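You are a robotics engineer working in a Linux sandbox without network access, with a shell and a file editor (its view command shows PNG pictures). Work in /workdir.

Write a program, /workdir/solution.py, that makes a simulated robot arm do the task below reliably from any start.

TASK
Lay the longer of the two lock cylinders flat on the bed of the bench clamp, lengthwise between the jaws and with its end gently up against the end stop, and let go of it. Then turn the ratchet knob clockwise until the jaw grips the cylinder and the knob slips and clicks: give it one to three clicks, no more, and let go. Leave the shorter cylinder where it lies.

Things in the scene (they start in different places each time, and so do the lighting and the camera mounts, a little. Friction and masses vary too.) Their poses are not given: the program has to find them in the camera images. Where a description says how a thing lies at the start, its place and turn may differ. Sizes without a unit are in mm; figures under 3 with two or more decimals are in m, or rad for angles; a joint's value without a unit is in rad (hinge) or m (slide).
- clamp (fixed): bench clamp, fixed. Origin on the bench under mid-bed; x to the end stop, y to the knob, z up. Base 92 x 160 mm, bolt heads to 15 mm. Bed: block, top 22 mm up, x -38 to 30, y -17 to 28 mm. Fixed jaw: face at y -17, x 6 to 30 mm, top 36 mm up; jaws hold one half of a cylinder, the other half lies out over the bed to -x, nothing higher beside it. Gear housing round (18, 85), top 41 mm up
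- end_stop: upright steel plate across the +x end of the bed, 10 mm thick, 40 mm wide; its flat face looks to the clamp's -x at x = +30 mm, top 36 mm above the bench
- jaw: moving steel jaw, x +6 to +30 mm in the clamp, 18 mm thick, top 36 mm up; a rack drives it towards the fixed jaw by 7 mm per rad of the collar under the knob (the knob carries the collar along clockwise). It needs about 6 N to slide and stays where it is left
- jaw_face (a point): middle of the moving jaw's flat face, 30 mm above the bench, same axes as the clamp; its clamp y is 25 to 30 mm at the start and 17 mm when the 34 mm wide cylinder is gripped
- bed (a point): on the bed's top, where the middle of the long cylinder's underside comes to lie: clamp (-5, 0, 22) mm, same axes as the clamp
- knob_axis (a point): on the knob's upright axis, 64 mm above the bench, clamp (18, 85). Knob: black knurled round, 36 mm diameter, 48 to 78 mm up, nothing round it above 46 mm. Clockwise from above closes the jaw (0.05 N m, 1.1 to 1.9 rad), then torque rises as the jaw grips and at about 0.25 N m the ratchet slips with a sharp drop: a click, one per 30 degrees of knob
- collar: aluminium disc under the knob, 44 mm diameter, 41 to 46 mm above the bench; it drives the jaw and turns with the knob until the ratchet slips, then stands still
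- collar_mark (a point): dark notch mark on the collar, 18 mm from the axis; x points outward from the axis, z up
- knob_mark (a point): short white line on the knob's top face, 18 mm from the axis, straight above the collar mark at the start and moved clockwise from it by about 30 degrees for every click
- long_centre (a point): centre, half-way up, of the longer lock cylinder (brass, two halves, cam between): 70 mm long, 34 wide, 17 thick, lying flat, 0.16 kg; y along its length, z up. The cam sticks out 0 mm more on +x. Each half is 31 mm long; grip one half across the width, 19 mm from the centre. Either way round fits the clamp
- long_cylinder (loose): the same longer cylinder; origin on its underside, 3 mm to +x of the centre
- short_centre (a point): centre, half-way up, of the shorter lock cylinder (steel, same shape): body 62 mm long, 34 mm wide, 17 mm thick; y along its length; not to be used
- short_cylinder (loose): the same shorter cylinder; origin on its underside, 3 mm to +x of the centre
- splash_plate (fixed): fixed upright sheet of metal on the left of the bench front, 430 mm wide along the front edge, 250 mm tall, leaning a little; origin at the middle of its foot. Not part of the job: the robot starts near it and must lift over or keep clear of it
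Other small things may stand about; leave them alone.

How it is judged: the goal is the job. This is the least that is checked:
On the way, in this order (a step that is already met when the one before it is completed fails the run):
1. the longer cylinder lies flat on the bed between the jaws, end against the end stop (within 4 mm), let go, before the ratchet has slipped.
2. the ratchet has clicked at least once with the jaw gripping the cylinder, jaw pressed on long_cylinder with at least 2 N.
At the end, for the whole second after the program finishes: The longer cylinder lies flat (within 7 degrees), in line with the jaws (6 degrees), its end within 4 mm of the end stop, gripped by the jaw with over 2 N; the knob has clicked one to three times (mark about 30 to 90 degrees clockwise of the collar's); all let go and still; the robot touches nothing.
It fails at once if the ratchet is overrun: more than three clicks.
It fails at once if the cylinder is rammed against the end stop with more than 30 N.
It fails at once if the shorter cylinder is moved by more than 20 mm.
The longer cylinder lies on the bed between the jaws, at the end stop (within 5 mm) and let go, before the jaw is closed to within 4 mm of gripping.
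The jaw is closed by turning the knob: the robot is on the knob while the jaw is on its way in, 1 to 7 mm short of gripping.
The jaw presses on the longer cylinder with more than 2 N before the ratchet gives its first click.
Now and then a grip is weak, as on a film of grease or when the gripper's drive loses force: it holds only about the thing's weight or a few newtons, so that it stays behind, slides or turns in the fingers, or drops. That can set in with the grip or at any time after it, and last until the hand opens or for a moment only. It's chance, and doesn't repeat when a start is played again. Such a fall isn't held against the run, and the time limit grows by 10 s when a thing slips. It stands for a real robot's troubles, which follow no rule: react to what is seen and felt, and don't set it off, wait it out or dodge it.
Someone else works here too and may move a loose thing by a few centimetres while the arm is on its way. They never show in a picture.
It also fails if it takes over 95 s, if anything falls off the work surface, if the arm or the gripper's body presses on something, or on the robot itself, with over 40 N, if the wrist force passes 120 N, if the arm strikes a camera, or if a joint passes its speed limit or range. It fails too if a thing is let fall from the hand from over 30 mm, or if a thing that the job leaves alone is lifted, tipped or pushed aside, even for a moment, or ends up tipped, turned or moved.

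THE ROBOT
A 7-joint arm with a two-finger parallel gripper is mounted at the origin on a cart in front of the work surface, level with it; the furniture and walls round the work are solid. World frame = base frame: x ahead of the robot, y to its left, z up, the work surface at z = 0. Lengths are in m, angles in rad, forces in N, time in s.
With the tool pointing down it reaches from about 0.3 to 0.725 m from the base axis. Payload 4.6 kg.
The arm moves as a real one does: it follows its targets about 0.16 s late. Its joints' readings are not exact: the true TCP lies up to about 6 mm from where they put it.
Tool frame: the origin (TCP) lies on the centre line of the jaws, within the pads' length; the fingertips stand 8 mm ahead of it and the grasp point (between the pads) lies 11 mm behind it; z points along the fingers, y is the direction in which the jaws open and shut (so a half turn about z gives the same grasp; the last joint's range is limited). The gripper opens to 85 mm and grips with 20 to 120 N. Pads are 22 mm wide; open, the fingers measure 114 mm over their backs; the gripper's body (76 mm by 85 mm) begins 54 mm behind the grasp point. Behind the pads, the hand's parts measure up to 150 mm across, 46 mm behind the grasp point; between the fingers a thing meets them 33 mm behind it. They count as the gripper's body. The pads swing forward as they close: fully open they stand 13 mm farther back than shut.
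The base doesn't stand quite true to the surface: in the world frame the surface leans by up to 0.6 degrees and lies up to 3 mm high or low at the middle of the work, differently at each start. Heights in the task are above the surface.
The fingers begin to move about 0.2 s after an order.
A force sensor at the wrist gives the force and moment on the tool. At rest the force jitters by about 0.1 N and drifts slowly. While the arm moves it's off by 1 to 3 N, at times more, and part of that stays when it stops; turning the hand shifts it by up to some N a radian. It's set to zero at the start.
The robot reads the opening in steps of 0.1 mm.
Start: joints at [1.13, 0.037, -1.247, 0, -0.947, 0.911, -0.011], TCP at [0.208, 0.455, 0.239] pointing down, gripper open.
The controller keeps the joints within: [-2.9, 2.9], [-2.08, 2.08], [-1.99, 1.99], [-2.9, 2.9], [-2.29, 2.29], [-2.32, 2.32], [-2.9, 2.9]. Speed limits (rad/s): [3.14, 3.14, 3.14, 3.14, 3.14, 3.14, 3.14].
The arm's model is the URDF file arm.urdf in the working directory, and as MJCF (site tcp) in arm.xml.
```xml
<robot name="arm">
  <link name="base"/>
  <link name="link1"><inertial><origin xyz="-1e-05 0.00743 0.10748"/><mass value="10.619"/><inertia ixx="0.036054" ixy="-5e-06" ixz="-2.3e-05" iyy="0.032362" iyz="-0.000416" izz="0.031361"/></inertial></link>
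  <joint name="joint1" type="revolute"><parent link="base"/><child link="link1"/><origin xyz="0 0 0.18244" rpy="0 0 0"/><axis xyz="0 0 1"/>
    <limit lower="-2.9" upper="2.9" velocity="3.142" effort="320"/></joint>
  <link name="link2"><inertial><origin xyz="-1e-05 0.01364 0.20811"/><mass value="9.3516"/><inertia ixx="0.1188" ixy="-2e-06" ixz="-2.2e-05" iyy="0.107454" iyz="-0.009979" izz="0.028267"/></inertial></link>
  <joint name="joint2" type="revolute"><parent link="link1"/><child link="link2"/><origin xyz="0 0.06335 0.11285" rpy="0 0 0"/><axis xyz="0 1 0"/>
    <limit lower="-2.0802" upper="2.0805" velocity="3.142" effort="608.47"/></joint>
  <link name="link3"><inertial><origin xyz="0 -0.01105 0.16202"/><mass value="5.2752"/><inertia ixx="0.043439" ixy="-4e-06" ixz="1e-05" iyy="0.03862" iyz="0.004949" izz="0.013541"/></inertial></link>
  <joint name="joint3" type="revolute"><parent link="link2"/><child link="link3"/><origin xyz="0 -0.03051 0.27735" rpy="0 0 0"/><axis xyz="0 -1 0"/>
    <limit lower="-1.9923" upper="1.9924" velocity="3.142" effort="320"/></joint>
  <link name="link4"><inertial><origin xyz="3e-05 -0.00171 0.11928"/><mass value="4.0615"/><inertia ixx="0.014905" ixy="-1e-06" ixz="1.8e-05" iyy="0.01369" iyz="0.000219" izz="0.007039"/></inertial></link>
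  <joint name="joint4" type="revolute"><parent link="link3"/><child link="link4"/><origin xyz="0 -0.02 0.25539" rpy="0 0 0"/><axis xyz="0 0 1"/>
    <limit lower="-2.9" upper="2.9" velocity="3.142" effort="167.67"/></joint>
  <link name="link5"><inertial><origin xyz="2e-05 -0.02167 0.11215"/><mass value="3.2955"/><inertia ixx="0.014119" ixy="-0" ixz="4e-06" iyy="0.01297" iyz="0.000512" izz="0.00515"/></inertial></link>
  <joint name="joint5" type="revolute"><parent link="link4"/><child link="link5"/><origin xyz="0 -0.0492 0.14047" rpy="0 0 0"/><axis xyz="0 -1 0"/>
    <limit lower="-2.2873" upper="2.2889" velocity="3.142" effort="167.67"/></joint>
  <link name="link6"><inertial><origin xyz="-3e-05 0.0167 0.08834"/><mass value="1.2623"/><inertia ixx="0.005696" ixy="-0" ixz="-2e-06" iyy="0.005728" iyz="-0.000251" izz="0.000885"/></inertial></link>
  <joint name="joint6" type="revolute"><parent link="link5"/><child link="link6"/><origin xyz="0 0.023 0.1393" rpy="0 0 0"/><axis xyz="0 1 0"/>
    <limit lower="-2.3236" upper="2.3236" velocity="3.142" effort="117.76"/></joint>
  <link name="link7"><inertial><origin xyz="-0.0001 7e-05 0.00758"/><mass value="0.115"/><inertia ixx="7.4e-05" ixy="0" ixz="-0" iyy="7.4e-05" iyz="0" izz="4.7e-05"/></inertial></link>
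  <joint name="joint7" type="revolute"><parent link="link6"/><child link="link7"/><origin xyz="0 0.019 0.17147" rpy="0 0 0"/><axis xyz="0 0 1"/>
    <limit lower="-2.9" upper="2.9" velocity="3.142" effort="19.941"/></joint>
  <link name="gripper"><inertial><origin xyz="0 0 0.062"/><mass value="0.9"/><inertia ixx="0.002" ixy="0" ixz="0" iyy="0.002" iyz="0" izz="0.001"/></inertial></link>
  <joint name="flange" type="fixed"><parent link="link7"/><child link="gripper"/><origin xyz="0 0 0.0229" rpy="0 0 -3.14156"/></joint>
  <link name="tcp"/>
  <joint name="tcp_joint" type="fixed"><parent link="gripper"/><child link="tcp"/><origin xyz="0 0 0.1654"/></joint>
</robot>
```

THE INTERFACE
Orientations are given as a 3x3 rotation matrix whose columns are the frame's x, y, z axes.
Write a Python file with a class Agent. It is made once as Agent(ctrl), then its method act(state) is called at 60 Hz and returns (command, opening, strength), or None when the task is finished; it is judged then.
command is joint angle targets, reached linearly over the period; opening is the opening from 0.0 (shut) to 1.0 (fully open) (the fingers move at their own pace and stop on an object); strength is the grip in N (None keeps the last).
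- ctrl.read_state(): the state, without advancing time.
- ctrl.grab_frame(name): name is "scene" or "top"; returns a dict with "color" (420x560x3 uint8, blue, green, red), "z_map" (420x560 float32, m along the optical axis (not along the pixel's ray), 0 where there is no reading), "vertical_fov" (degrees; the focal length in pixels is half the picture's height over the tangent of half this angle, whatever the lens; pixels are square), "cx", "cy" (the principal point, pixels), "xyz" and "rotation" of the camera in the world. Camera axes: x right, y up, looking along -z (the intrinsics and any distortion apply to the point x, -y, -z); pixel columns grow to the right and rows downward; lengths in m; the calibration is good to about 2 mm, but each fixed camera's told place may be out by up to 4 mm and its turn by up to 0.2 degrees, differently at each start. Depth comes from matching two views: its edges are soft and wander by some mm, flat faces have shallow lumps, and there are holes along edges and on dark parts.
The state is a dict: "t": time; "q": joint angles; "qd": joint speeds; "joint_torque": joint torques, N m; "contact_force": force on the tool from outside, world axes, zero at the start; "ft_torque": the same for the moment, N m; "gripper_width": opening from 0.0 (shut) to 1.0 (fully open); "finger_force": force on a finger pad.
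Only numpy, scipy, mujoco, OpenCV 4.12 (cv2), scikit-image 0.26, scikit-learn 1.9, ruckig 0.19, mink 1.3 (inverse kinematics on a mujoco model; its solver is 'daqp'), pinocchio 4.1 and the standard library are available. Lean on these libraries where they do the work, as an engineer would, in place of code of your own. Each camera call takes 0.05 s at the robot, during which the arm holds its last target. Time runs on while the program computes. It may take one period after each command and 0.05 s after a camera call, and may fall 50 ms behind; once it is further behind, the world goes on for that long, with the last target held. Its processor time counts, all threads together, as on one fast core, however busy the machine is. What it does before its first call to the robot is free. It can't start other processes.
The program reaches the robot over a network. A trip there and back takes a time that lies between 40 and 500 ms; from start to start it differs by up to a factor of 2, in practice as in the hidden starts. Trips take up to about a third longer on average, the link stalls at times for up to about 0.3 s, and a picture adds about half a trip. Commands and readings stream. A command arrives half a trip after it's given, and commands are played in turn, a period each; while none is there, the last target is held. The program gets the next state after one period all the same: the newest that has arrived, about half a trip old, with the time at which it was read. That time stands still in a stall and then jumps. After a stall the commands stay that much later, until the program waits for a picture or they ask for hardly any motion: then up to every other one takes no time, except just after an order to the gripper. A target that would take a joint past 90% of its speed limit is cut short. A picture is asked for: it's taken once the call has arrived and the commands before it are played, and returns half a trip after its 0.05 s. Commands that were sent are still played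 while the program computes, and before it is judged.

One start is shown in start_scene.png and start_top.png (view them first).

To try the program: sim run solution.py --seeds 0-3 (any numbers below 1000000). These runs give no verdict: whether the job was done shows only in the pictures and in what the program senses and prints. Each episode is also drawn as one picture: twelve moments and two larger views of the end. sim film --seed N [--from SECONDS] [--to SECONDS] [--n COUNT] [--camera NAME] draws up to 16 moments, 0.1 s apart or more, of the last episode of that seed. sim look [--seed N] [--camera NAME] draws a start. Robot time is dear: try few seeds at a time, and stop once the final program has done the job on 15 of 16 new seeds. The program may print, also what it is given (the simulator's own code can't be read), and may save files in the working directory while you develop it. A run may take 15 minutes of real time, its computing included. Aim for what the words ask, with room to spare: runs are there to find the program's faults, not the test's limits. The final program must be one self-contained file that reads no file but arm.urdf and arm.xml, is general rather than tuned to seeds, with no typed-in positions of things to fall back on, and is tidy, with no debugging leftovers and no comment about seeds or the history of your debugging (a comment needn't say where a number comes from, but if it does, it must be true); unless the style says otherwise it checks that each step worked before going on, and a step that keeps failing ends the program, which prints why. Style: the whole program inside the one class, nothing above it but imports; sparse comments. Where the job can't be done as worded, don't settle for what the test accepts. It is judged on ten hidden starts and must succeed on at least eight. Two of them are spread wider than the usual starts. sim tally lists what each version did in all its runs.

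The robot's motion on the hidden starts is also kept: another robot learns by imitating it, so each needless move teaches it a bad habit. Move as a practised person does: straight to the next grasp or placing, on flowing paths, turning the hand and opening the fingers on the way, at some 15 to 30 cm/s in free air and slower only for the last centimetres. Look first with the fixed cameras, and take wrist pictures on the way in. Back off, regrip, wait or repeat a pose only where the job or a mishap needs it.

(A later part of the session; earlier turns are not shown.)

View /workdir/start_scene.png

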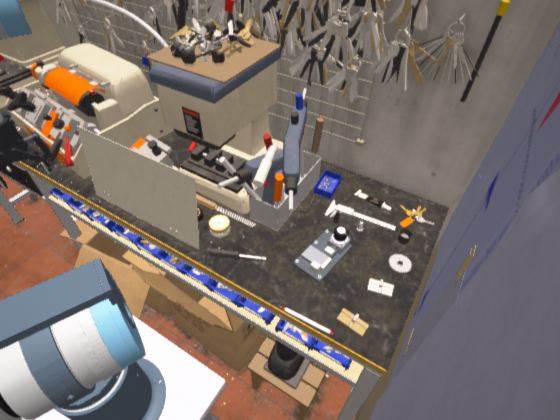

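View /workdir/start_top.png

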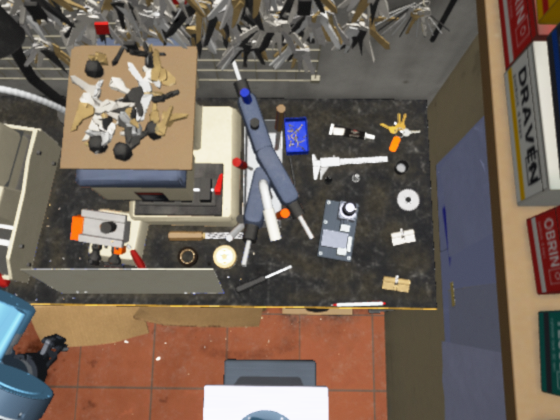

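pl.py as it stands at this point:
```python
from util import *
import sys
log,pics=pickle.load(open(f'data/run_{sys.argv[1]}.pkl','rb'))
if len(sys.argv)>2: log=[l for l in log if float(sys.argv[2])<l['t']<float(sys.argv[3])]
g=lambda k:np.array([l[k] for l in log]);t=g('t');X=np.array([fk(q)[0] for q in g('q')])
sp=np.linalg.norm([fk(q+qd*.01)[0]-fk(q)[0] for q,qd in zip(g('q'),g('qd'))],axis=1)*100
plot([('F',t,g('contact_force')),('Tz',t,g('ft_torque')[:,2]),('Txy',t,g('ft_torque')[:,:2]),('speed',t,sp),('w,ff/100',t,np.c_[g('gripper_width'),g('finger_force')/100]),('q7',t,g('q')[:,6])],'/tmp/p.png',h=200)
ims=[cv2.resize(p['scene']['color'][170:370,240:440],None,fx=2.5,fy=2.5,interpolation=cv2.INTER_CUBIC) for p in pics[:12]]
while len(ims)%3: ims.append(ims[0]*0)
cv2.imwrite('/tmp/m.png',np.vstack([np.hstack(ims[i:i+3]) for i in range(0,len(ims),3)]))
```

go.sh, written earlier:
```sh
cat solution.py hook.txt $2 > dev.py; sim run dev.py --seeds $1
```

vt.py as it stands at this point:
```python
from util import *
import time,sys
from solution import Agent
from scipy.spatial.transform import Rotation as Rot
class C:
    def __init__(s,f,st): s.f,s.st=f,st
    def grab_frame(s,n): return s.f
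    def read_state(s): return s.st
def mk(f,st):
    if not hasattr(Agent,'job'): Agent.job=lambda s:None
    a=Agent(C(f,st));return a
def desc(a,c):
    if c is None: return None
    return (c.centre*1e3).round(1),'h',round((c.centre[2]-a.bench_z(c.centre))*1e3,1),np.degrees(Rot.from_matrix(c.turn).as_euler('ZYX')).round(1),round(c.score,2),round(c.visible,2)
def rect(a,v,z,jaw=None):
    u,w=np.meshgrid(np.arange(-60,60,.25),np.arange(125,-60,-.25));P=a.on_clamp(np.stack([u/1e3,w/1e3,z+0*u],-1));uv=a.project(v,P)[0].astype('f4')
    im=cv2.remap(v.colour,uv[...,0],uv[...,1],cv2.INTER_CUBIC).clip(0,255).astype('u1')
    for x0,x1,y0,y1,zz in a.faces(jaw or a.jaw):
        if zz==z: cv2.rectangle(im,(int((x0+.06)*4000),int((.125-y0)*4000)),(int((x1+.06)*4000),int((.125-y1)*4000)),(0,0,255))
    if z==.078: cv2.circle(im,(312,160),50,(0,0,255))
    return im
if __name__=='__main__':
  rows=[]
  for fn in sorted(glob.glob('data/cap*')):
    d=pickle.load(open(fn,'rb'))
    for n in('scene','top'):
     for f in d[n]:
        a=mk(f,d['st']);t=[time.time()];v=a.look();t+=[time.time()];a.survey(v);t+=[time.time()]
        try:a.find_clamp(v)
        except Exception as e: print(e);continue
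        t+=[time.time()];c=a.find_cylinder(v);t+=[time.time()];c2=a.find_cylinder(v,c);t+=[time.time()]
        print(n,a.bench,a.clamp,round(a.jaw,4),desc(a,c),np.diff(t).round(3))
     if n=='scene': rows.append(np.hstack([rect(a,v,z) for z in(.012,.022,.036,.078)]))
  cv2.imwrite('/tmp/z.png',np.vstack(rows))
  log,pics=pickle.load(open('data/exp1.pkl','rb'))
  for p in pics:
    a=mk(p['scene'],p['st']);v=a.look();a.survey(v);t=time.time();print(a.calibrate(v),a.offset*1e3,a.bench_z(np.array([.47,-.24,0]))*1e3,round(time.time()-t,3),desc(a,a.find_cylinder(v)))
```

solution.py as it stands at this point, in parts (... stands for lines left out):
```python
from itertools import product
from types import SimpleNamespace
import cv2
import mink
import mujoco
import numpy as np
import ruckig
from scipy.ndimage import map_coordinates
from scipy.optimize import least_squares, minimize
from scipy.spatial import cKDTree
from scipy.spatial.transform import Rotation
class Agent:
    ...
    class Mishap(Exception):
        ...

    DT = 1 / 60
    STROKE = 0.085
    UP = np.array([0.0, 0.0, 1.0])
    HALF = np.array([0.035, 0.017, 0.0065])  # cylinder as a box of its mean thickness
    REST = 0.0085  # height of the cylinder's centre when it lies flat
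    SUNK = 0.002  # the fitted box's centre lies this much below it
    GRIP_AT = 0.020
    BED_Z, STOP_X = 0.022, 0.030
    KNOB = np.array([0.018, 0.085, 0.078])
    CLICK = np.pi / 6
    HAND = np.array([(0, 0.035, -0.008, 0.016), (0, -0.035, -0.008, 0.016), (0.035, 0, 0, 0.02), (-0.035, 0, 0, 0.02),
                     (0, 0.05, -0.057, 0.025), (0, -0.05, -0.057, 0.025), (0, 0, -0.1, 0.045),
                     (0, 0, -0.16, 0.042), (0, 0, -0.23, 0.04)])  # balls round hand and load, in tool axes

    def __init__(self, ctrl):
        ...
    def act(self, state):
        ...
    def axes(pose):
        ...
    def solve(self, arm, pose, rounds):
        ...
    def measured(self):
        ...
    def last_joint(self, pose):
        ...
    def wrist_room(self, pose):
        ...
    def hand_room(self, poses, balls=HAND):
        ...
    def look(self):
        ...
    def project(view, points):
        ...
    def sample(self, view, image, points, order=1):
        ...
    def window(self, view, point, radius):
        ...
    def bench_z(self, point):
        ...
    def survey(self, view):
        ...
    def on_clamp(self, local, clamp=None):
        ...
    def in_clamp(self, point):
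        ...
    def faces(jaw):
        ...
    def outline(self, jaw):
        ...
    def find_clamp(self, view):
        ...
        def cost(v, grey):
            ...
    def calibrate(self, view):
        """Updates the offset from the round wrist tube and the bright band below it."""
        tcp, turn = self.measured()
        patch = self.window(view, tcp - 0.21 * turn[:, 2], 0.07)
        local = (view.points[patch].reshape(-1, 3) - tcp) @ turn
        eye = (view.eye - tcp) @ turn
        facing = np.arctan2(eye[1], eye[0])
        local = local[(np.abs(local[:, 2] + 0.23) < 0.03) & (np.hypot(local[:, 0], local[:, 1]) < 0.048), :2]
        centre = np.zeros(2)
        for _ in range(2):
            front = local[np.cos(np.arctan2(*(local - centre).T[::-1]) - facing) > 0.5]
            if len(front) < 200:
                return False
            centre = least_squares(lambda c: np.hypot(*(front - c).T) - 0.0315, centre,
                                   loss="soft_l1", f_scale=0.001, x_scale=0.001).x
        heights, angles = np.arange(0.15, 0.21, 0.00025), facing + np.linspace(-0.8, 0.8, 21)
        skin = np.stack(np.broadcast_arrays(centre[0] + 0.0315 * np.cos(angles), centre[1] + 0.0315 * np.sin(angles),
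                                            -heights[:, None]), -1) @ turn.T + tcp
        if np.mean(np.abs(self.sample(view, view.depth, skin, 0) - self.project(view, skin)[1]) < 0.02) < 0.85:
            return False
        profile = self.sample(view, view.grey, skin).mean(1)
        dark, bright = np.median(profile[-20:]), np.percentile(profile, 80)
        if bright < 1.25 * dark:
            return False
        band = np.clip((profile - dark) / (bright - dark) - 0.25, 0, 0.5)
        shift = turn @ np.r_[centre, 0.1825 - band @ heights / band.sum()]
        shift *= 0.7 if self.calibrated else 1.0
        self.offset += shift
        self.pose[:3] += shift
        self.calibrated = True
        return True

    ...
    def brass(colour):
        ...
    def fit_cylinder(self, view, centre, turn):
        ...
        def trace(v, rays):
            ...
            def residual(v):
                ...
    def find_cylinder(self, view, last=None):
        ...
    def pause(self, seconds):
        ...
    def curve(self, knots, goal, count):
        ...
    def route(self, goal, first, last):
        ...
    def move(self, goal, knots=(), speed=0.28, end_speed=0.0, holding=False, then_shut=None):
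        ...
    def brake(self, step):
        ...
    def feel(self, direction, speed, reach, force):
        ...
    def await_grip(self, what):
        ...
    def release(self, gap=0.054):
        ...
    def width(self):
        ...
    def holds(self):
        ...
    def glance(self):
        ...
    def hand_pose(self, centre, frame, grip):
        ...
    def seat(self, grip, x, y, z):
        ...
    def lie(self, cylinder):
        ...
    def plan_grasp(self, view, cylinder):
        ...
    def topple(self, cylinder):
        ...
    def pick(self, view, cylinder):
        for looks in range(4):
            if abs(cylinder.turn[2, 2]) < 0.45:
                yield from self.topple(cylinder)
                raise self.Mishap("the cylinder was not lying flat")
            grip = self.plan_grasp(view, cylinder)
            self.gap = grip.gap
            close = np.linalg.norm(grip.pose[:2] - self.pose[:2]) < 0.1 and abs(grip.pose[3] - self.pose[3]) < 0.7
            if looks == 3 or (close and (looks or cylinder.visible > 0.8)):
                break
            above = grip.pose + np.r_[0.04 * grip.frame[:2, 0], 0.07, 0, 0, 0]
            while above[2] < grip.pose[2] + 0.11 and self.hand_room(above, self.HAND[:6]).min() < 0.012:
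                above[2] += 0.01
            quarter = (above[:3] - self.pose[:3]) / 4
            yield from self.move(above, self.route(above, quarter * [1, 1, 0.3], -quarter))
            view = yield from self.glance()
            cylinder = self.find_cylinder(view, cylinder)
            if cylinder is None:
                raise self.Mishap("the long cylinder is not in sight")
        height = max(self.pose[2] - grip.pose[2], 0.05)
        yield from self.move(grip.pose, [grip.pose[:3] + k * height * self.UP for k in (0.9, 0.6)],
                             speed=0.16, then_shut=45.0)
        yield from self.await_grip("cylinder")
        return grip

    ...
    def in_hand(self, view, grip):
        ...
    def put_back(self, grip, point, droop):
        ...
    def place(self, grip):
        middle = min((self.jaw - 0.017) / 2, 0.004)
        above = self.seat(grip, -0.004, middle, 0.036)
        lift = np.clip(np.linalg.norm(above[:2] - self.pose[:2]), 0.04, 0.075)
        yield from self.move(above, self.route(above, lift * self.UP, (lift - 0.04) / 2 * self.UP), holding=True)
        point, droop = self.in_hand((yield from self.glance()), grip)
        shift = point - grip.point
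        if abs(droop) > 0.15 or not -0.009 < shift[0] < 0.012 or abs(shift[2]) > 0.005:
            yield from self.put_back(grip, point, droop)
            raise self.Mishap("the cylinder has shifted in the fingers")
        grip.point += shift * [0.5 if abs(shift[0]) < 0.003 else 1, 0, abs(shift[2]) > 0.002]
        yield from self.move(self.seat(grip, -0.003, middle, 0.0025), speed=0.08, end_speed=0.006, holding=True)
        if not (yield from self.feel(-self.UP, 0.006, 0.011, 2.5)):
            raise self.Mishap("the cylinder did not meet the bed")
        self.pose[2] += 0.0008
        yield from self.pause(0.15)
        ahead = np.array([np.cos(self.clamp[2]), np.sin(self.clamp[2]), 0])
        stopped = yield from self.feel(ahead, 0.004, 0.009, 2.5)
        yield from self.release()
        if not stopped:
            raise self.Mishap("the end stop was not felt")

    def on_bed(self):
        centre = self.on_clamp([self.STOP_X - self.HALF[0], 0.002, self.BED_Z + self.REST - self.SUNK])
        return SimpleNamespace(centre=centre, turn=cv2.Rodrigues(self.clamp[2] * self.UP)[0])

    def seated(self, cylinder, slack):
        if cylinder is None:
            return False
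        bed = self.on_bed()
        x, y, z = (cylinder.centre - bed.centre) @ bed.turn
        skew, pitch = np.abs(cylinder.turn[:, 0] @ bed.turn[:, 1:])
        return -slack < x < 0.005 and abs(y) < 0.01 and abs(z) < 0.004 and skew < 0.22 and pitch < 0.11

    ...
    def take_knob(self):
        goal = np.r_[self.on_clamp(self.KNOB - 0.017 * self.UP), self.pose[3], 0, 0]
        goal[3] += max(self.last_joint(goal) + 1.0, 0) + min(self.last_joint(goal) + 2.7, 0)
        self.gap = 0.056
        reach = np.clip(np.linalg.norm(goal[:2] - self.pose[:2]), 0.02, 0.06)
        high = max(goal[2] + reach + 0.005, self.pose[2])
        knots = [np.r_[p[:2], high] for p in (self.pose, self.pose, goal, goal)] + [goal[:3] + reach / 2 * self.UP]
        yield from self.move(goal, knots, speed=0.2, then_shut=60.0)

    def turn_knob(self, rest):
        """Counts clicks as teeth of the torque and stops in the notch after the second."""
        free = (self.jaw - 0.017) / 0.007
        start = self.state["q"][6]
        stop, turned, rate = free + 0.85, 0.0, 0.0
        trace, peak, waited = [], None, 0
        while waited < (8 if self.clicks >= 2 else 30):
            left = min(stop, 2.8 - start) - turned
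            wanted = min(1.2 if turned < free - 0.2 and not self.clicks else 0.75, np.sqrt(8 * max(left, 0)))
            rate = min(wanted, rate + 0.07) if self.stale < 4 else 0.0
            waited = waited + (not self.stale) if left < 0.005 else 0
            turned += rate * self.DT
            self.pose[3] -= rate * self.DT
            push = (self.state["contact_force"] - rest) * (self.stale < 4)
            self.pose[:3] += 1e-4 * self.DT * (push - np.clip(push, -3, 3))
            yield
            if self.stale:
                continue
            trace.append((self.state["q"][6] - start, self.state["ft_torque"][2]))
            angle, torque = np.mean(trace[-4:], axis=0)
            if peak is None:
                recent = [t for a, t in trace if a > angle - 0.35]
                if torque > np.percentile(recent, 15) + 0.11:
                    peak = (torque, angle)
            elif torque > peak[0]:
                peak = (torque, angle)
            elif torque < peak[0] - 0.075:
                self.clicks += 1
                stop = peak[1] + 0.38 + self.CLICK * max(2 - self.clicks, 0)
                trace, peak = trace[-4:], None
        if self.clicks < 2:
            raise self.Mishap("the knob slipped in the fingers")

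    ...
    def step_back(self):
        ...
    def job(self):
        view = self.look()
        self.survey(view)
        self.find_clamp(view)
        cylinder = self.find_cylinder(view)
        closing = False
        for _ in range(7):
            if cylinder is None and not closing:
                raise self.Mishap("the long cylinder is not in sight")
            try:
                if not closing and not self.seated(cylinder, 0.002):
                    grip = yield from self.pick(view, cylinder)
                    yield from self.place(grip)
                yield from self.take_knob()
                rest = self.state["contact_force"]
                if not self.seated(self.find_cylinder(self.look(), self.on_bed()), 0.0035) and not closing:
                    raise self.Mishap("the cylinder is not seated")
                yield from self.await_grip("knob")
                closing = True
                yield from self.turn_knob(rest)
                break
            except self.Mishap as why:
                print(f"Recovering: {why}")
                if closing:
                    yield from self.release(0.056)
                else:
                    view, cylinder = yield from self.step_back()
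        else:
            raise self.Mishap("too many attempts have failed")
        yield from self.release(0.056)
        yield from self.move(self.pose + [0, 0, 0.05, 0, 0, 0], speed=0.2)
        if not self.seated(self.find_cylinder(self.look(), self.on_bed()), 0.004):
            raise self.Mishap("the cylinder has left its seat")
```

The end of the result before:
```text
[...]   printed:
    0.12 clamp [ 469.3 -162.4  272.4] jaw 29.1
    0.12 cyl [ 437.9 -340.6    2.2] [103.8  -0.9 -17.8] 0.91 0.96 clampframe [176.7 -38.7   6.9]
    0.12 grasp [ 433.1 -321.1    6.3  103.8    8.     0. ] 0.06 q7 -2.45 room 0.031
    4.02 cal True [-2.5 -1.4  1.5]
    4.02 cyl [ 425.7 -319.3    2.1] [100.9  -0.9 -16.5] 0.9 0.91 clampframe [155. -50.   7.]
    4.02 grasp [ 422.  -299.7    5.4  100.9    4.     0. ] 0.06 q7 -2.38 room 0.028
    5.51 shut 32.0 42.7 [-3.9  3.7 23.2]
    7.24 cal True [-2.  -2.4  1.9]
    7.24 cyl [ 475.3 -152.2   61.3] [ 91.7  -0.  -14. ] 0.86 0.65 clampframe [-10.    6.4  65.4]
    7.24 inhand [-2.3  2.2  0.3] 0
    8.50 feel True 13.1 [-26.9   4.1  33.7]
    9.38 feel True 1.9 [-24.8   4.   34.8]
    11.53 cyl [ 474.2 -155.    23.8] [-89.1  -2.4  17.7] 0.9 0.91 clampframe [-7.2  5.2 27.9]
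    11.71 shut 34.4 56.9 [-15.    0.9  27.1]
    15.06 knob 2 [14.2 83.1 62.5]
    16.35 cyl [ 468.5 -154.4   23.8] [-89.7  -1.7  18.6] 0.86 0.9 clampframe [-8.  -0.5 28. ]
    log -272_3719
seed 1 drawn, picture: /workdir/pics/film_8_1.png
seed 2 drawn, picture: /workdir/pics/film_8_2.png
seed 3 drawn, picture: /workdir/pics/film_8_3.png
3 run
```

```bash
cd /workdir; python pl.py -272_3719
```

View /tmp/p.png

View /workdir/pics/film_8_1.png

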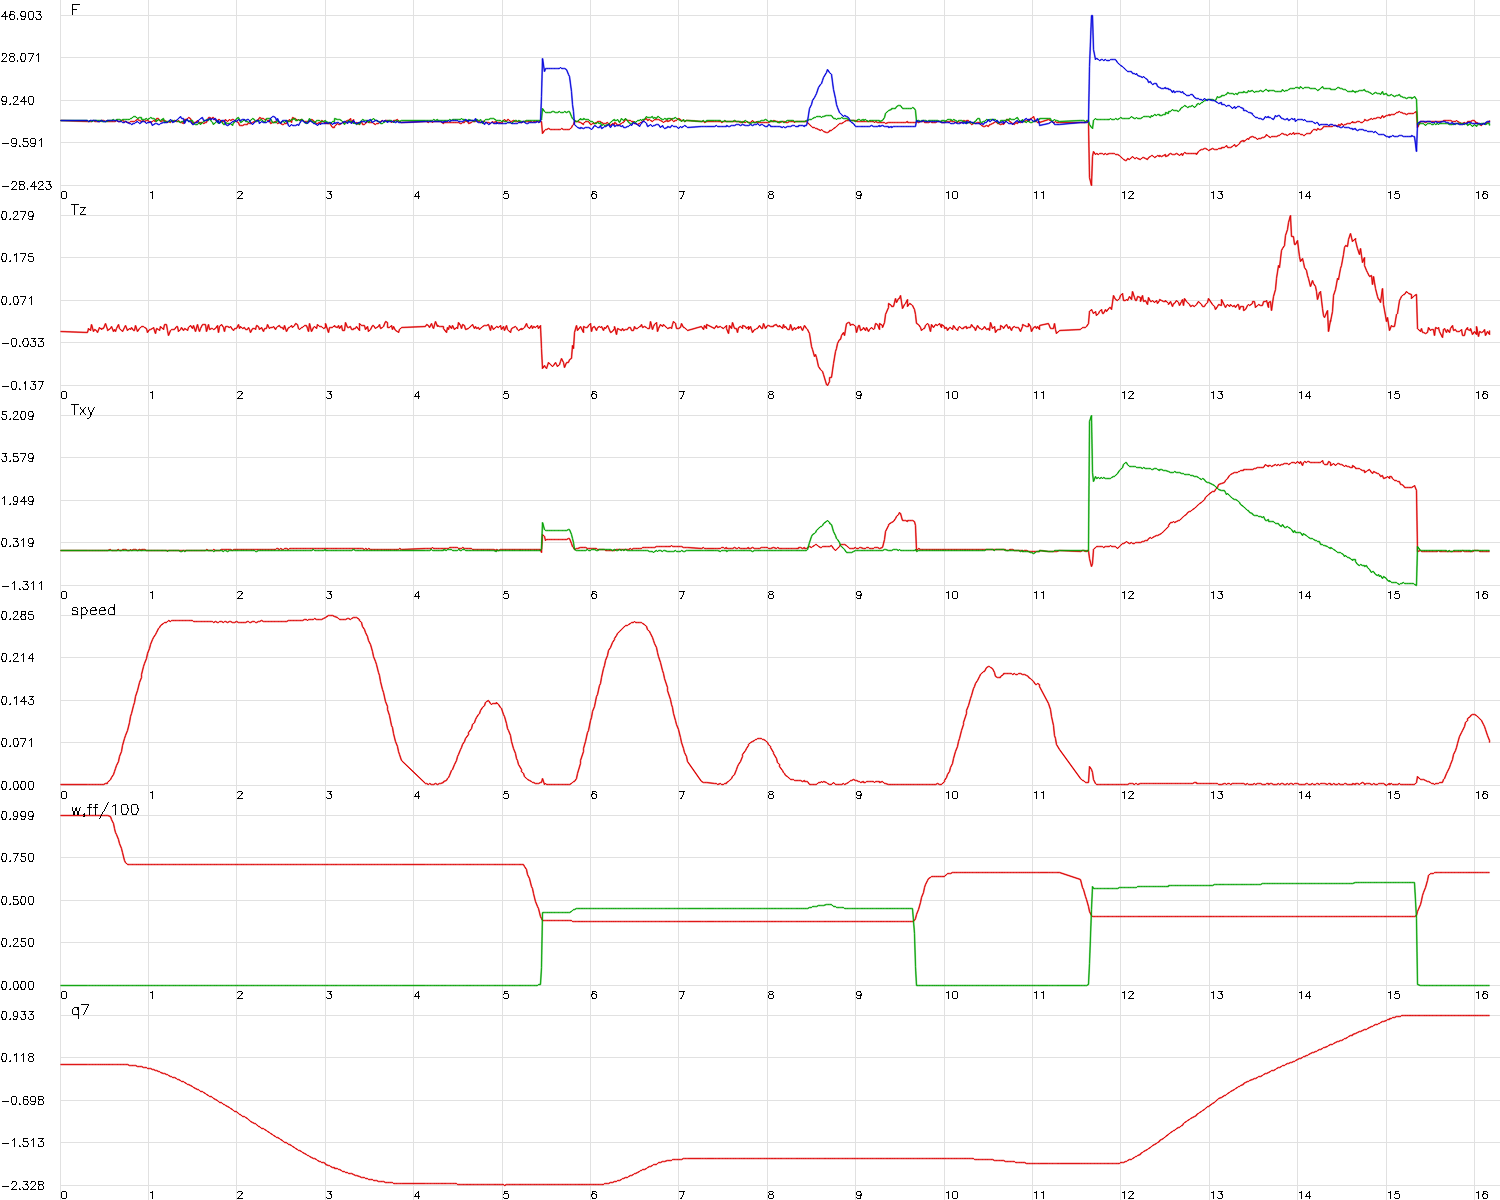

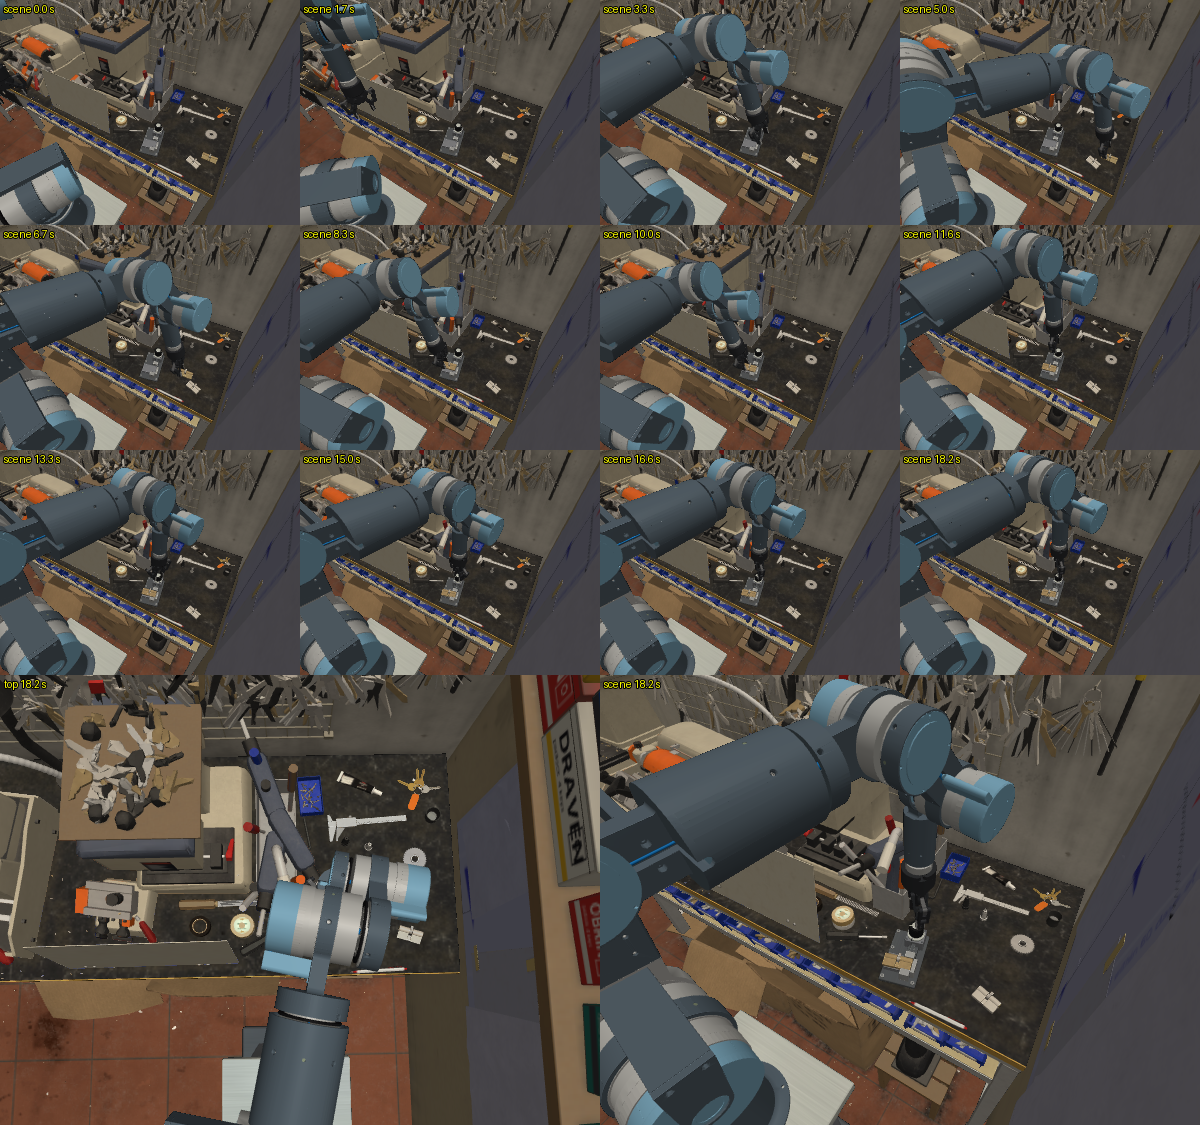

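```bash
cd /workdir; cat > ed.py <<'E'
s=open('solution.py').read()
def rep(a,b,n=1):
    global s
    assert s.count(a)==n,(a,s.count(a)); s=s.replace(a,b)
def save(): open('solution.py','w').write(s)
E
python - <<'E'
from ed import *
rep("0.0315","self.TUBE",3)
rep("    GRIP_AT = 0.020\n","    GRIP_AT = 0.020\n    TUBE, BAND = 0.0325, 0.1825  # wrist tube's radius; its bright band's distance from the TCP\n")
rep("centre, 0.1825 -","centre, self.BAND -")
rep("then_shut=60.0","then_shut=45.0")
rep("1e-4 * self.DT * (push - np.clip(push, -3, 3))","self.DT * (push - np.clip(push, -3, 3)) * [2.2e-4, 2.2e-4, 1e-4]")
rep("grip.point += shift * [0.5 if abs(shift[0]) < 0.003 else 1, 0, abs(shift[2]) > 0.002]","grip.point += (shift - np.clip(shift, [-0.003, 0, -0.001], [0, 0, 0.001])) * [1, 0, 1]")
rep("self.seat(grip, -0.003, middle, 0.0025)","self.seat(grip, -0.003, middle, 0.003)")
rep("middle = min((self.jaw - 0.017) / 2, 0.004)","middle = 0.0035")
rep('''        centre = self.on_clamp([self.STOP_X - self.HALF[0], 0.002,''','''        """How a seated cylinder is seen: the end stop hides its end face."""
        centre = self.on_clamp([self.STOP_X - self.HALF[0] - 0.0025, 0.002,''')
rep("self.seated(cylinder, 0.002)","self.seated(cylinder, 0.0015)");rep("self.on_bed()), 0.0035)","self.on_bed()), 0.0028)");rep("self.on_bed()), 0.004)","self.on_bed()), 0.0035)")
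rep("-slack < x < 0.005","-slack < x < 0.006")
save()
E
cat > audit.txt <<'E'
    def job(s):
        s.pics.append(dict(scene=None)) if 0 else None
        g=super().job()
        next(g); top0=s.ctrl.grab_frame('top')
        yield
        yield from g
        yield from s.move(np.r_[.30,-.25,.22,s.pose[3:]],[s.pose[:3]+[0,0,.05]])
        yield from s.move(np.r_[.2,-.27,.22,s.pose[3:]])
        yield from s.pause(.3)
        s.ctrl.grab_frame('top');s.ctrl.grab_frame('scene')
E
cat > au.py <<'E'
from vt import *
rows=[]
for k in sys.argv[1:]:
    log,pics=pickle.load(open(f'data/run_{k}.pkl','rb'));row=[]
    for i0,i1 in((1,-2),(0,-1)):
        a=mk(pics[i0]['scene'],pics[0]['st']);v0=a.look();a.survey(v0);a.find_clamp(v0);a.ctrl.f=pics[i1]['scene'];v1=a.look()
        row+=[np.vstack([rect(a,v,.078)[40:280,160:460],rect(a,v,.036,j)[280:680,160:460]]) for v,j in((v0,None),(v1,.017))]
    rows.append(np.hstack(row))
cv2.imwrite('/tmp/z.png',np.vstack(rows))
E
bash go.sh 4-5 audit.txt | tee /tmp/o; python au.py $(grep ' log ' /tmp/o | awk '{print $2}')
```

View /tmp/z.png

```text
seed 4: ran (20.46 s, 0.17 s of it while the program computed)
  peaks (forces smoothed over 0.04 s; joint_speed as a share of its limit): {'wrist_N': 23.17, 'joint_speed': 0.49}
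  printed:
    0.11 clamp [ 469.9 -155.3  257.2] jaw 26.6
    0.11 cyl [ 419.2 -269.4   10.9] [108.7  -0.4 -17.4] 0.9 0.97 clampframe [122.5 -24.2   6.9]
    0.11 grasp [ 412.8 -250.5   13.5  108.7    0.     0. ] 0.06 q7 -2.44 room inf
    3.83 cal True [-4.4 -1.3  1.7]
    3.83 cyl [ 419.8 -269.4   10.7] [109.5  -0.2 -19.2] 0.9 0.96 clampframe [122.4 -23.6   6.7]
    3.83 grasp [ 413.1 -250.6   13.5  109.5    0.     0. ] 0.06 q7 -2.46 room inf
    5.47 shut 32.2 42.7 [-0.7  2.6 22.8]
    7.10 cal True [-4.3 -2.9  2.8]
    7.10 cyl [ 477.9 -147.2   70.1] [ 75.6  -1.1 -23.5] 0.86 0.68 clampframe [-9.7  5.9 66.8]
    7.10 inhand [-3.1  2.   0.4] 1
    8.28 feel True 6.3 [-28.    3.6  33.5]
    9.38 feel True 3.0 [-24.9   3.5  34.5]
    11.39 cyl [ 475.4 -149.2   31.5] [-101.7    1.3   15.9] 0.93 0.87 clampframe [-7.2  3.9 28.3]
    11.58 shut 34.6 47.4 [-5.2  2.3 17.8]
    14.58 knob 2 [15.1 83.7 62. ]
    15.85 cyl [ 471.5 -147.5   31. ] [-104.8   -0.5   16.2] 0.91 0.85 clampframe [-8.  -0.2 27.6]
    log -83_3561
seed 5: ran (22.27 s, 0.2 s of it while the program computed)
  peaks (forces smoothed over 0.04 s; joint_speed as a share of its limit): {'wrist_N': 19.07, 'joint_speed': 0.38}
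  printed:
    0.12 clamp [ 471.2 -138.6  263.3] jaw 29.1
    0.12 cyl [ 478.9 -383.6    4.7] [-109.8    0.3   21.9] 0.92 0.96 clampframe [242.4  36.2   6.6]
    0.12 grasp [ 485.7 -364.7   10.4   70.2   16.     0. ] 0.06 q7 -1.87 room 0.03
    4.42 cal True [-3.2 -0.5  2.8]
    4.42 cyl [ 479.  -383.7    5.1] [-109.6    1.7   22.1] 0.9 0.97 clampframe [242.5  36.3   6.9]
    4.42 grasp [ 485.7 -364.8   10.4   70.4   16.     0. ] 0.06 q7 -1.87 room 0.03
    5.88 shut 31.5 43.3 [-0.2  3.8 16.2]
    7.88 cal True [-2.6 -2.3  2.7]
    7.88 cyl [ 476.1 -130.6   64.2] [79.6 -1.9 -9.6] 0.83 0.76 clampframe [-8.5  3.9 64.3]
    7.88 inhand [-2.   0.3  0.4] 2
    9.18 feel True 8.0 [-28.    3.6  35.3]
    10.12 feel True 2.0 [-25.9   3.4  36.2]
    12.38 cyl [ 475.1 -131.9   28.7] [-98.8   0.6  14.7] 0.91 0.87 clampframe [-7.1  3.  28.8]
    12.58 shut 34.5 47.1 [-4.6  1.1 17. ]
    16.22 knob 2 [14.8 84.7 62. ]
    17.55 cyl [ 471.3 -131.3   28.6] [-97.9   1.   16.9] 0.88 0.87 clampframe [-7.3 -0.7 28.7]
    log -200_3590
seed 4 drawn, picture: /workdir/pics/film_10_4.png
seed 5 drawn, picture: /workdir/pics/film_10_5.png
2 run
```

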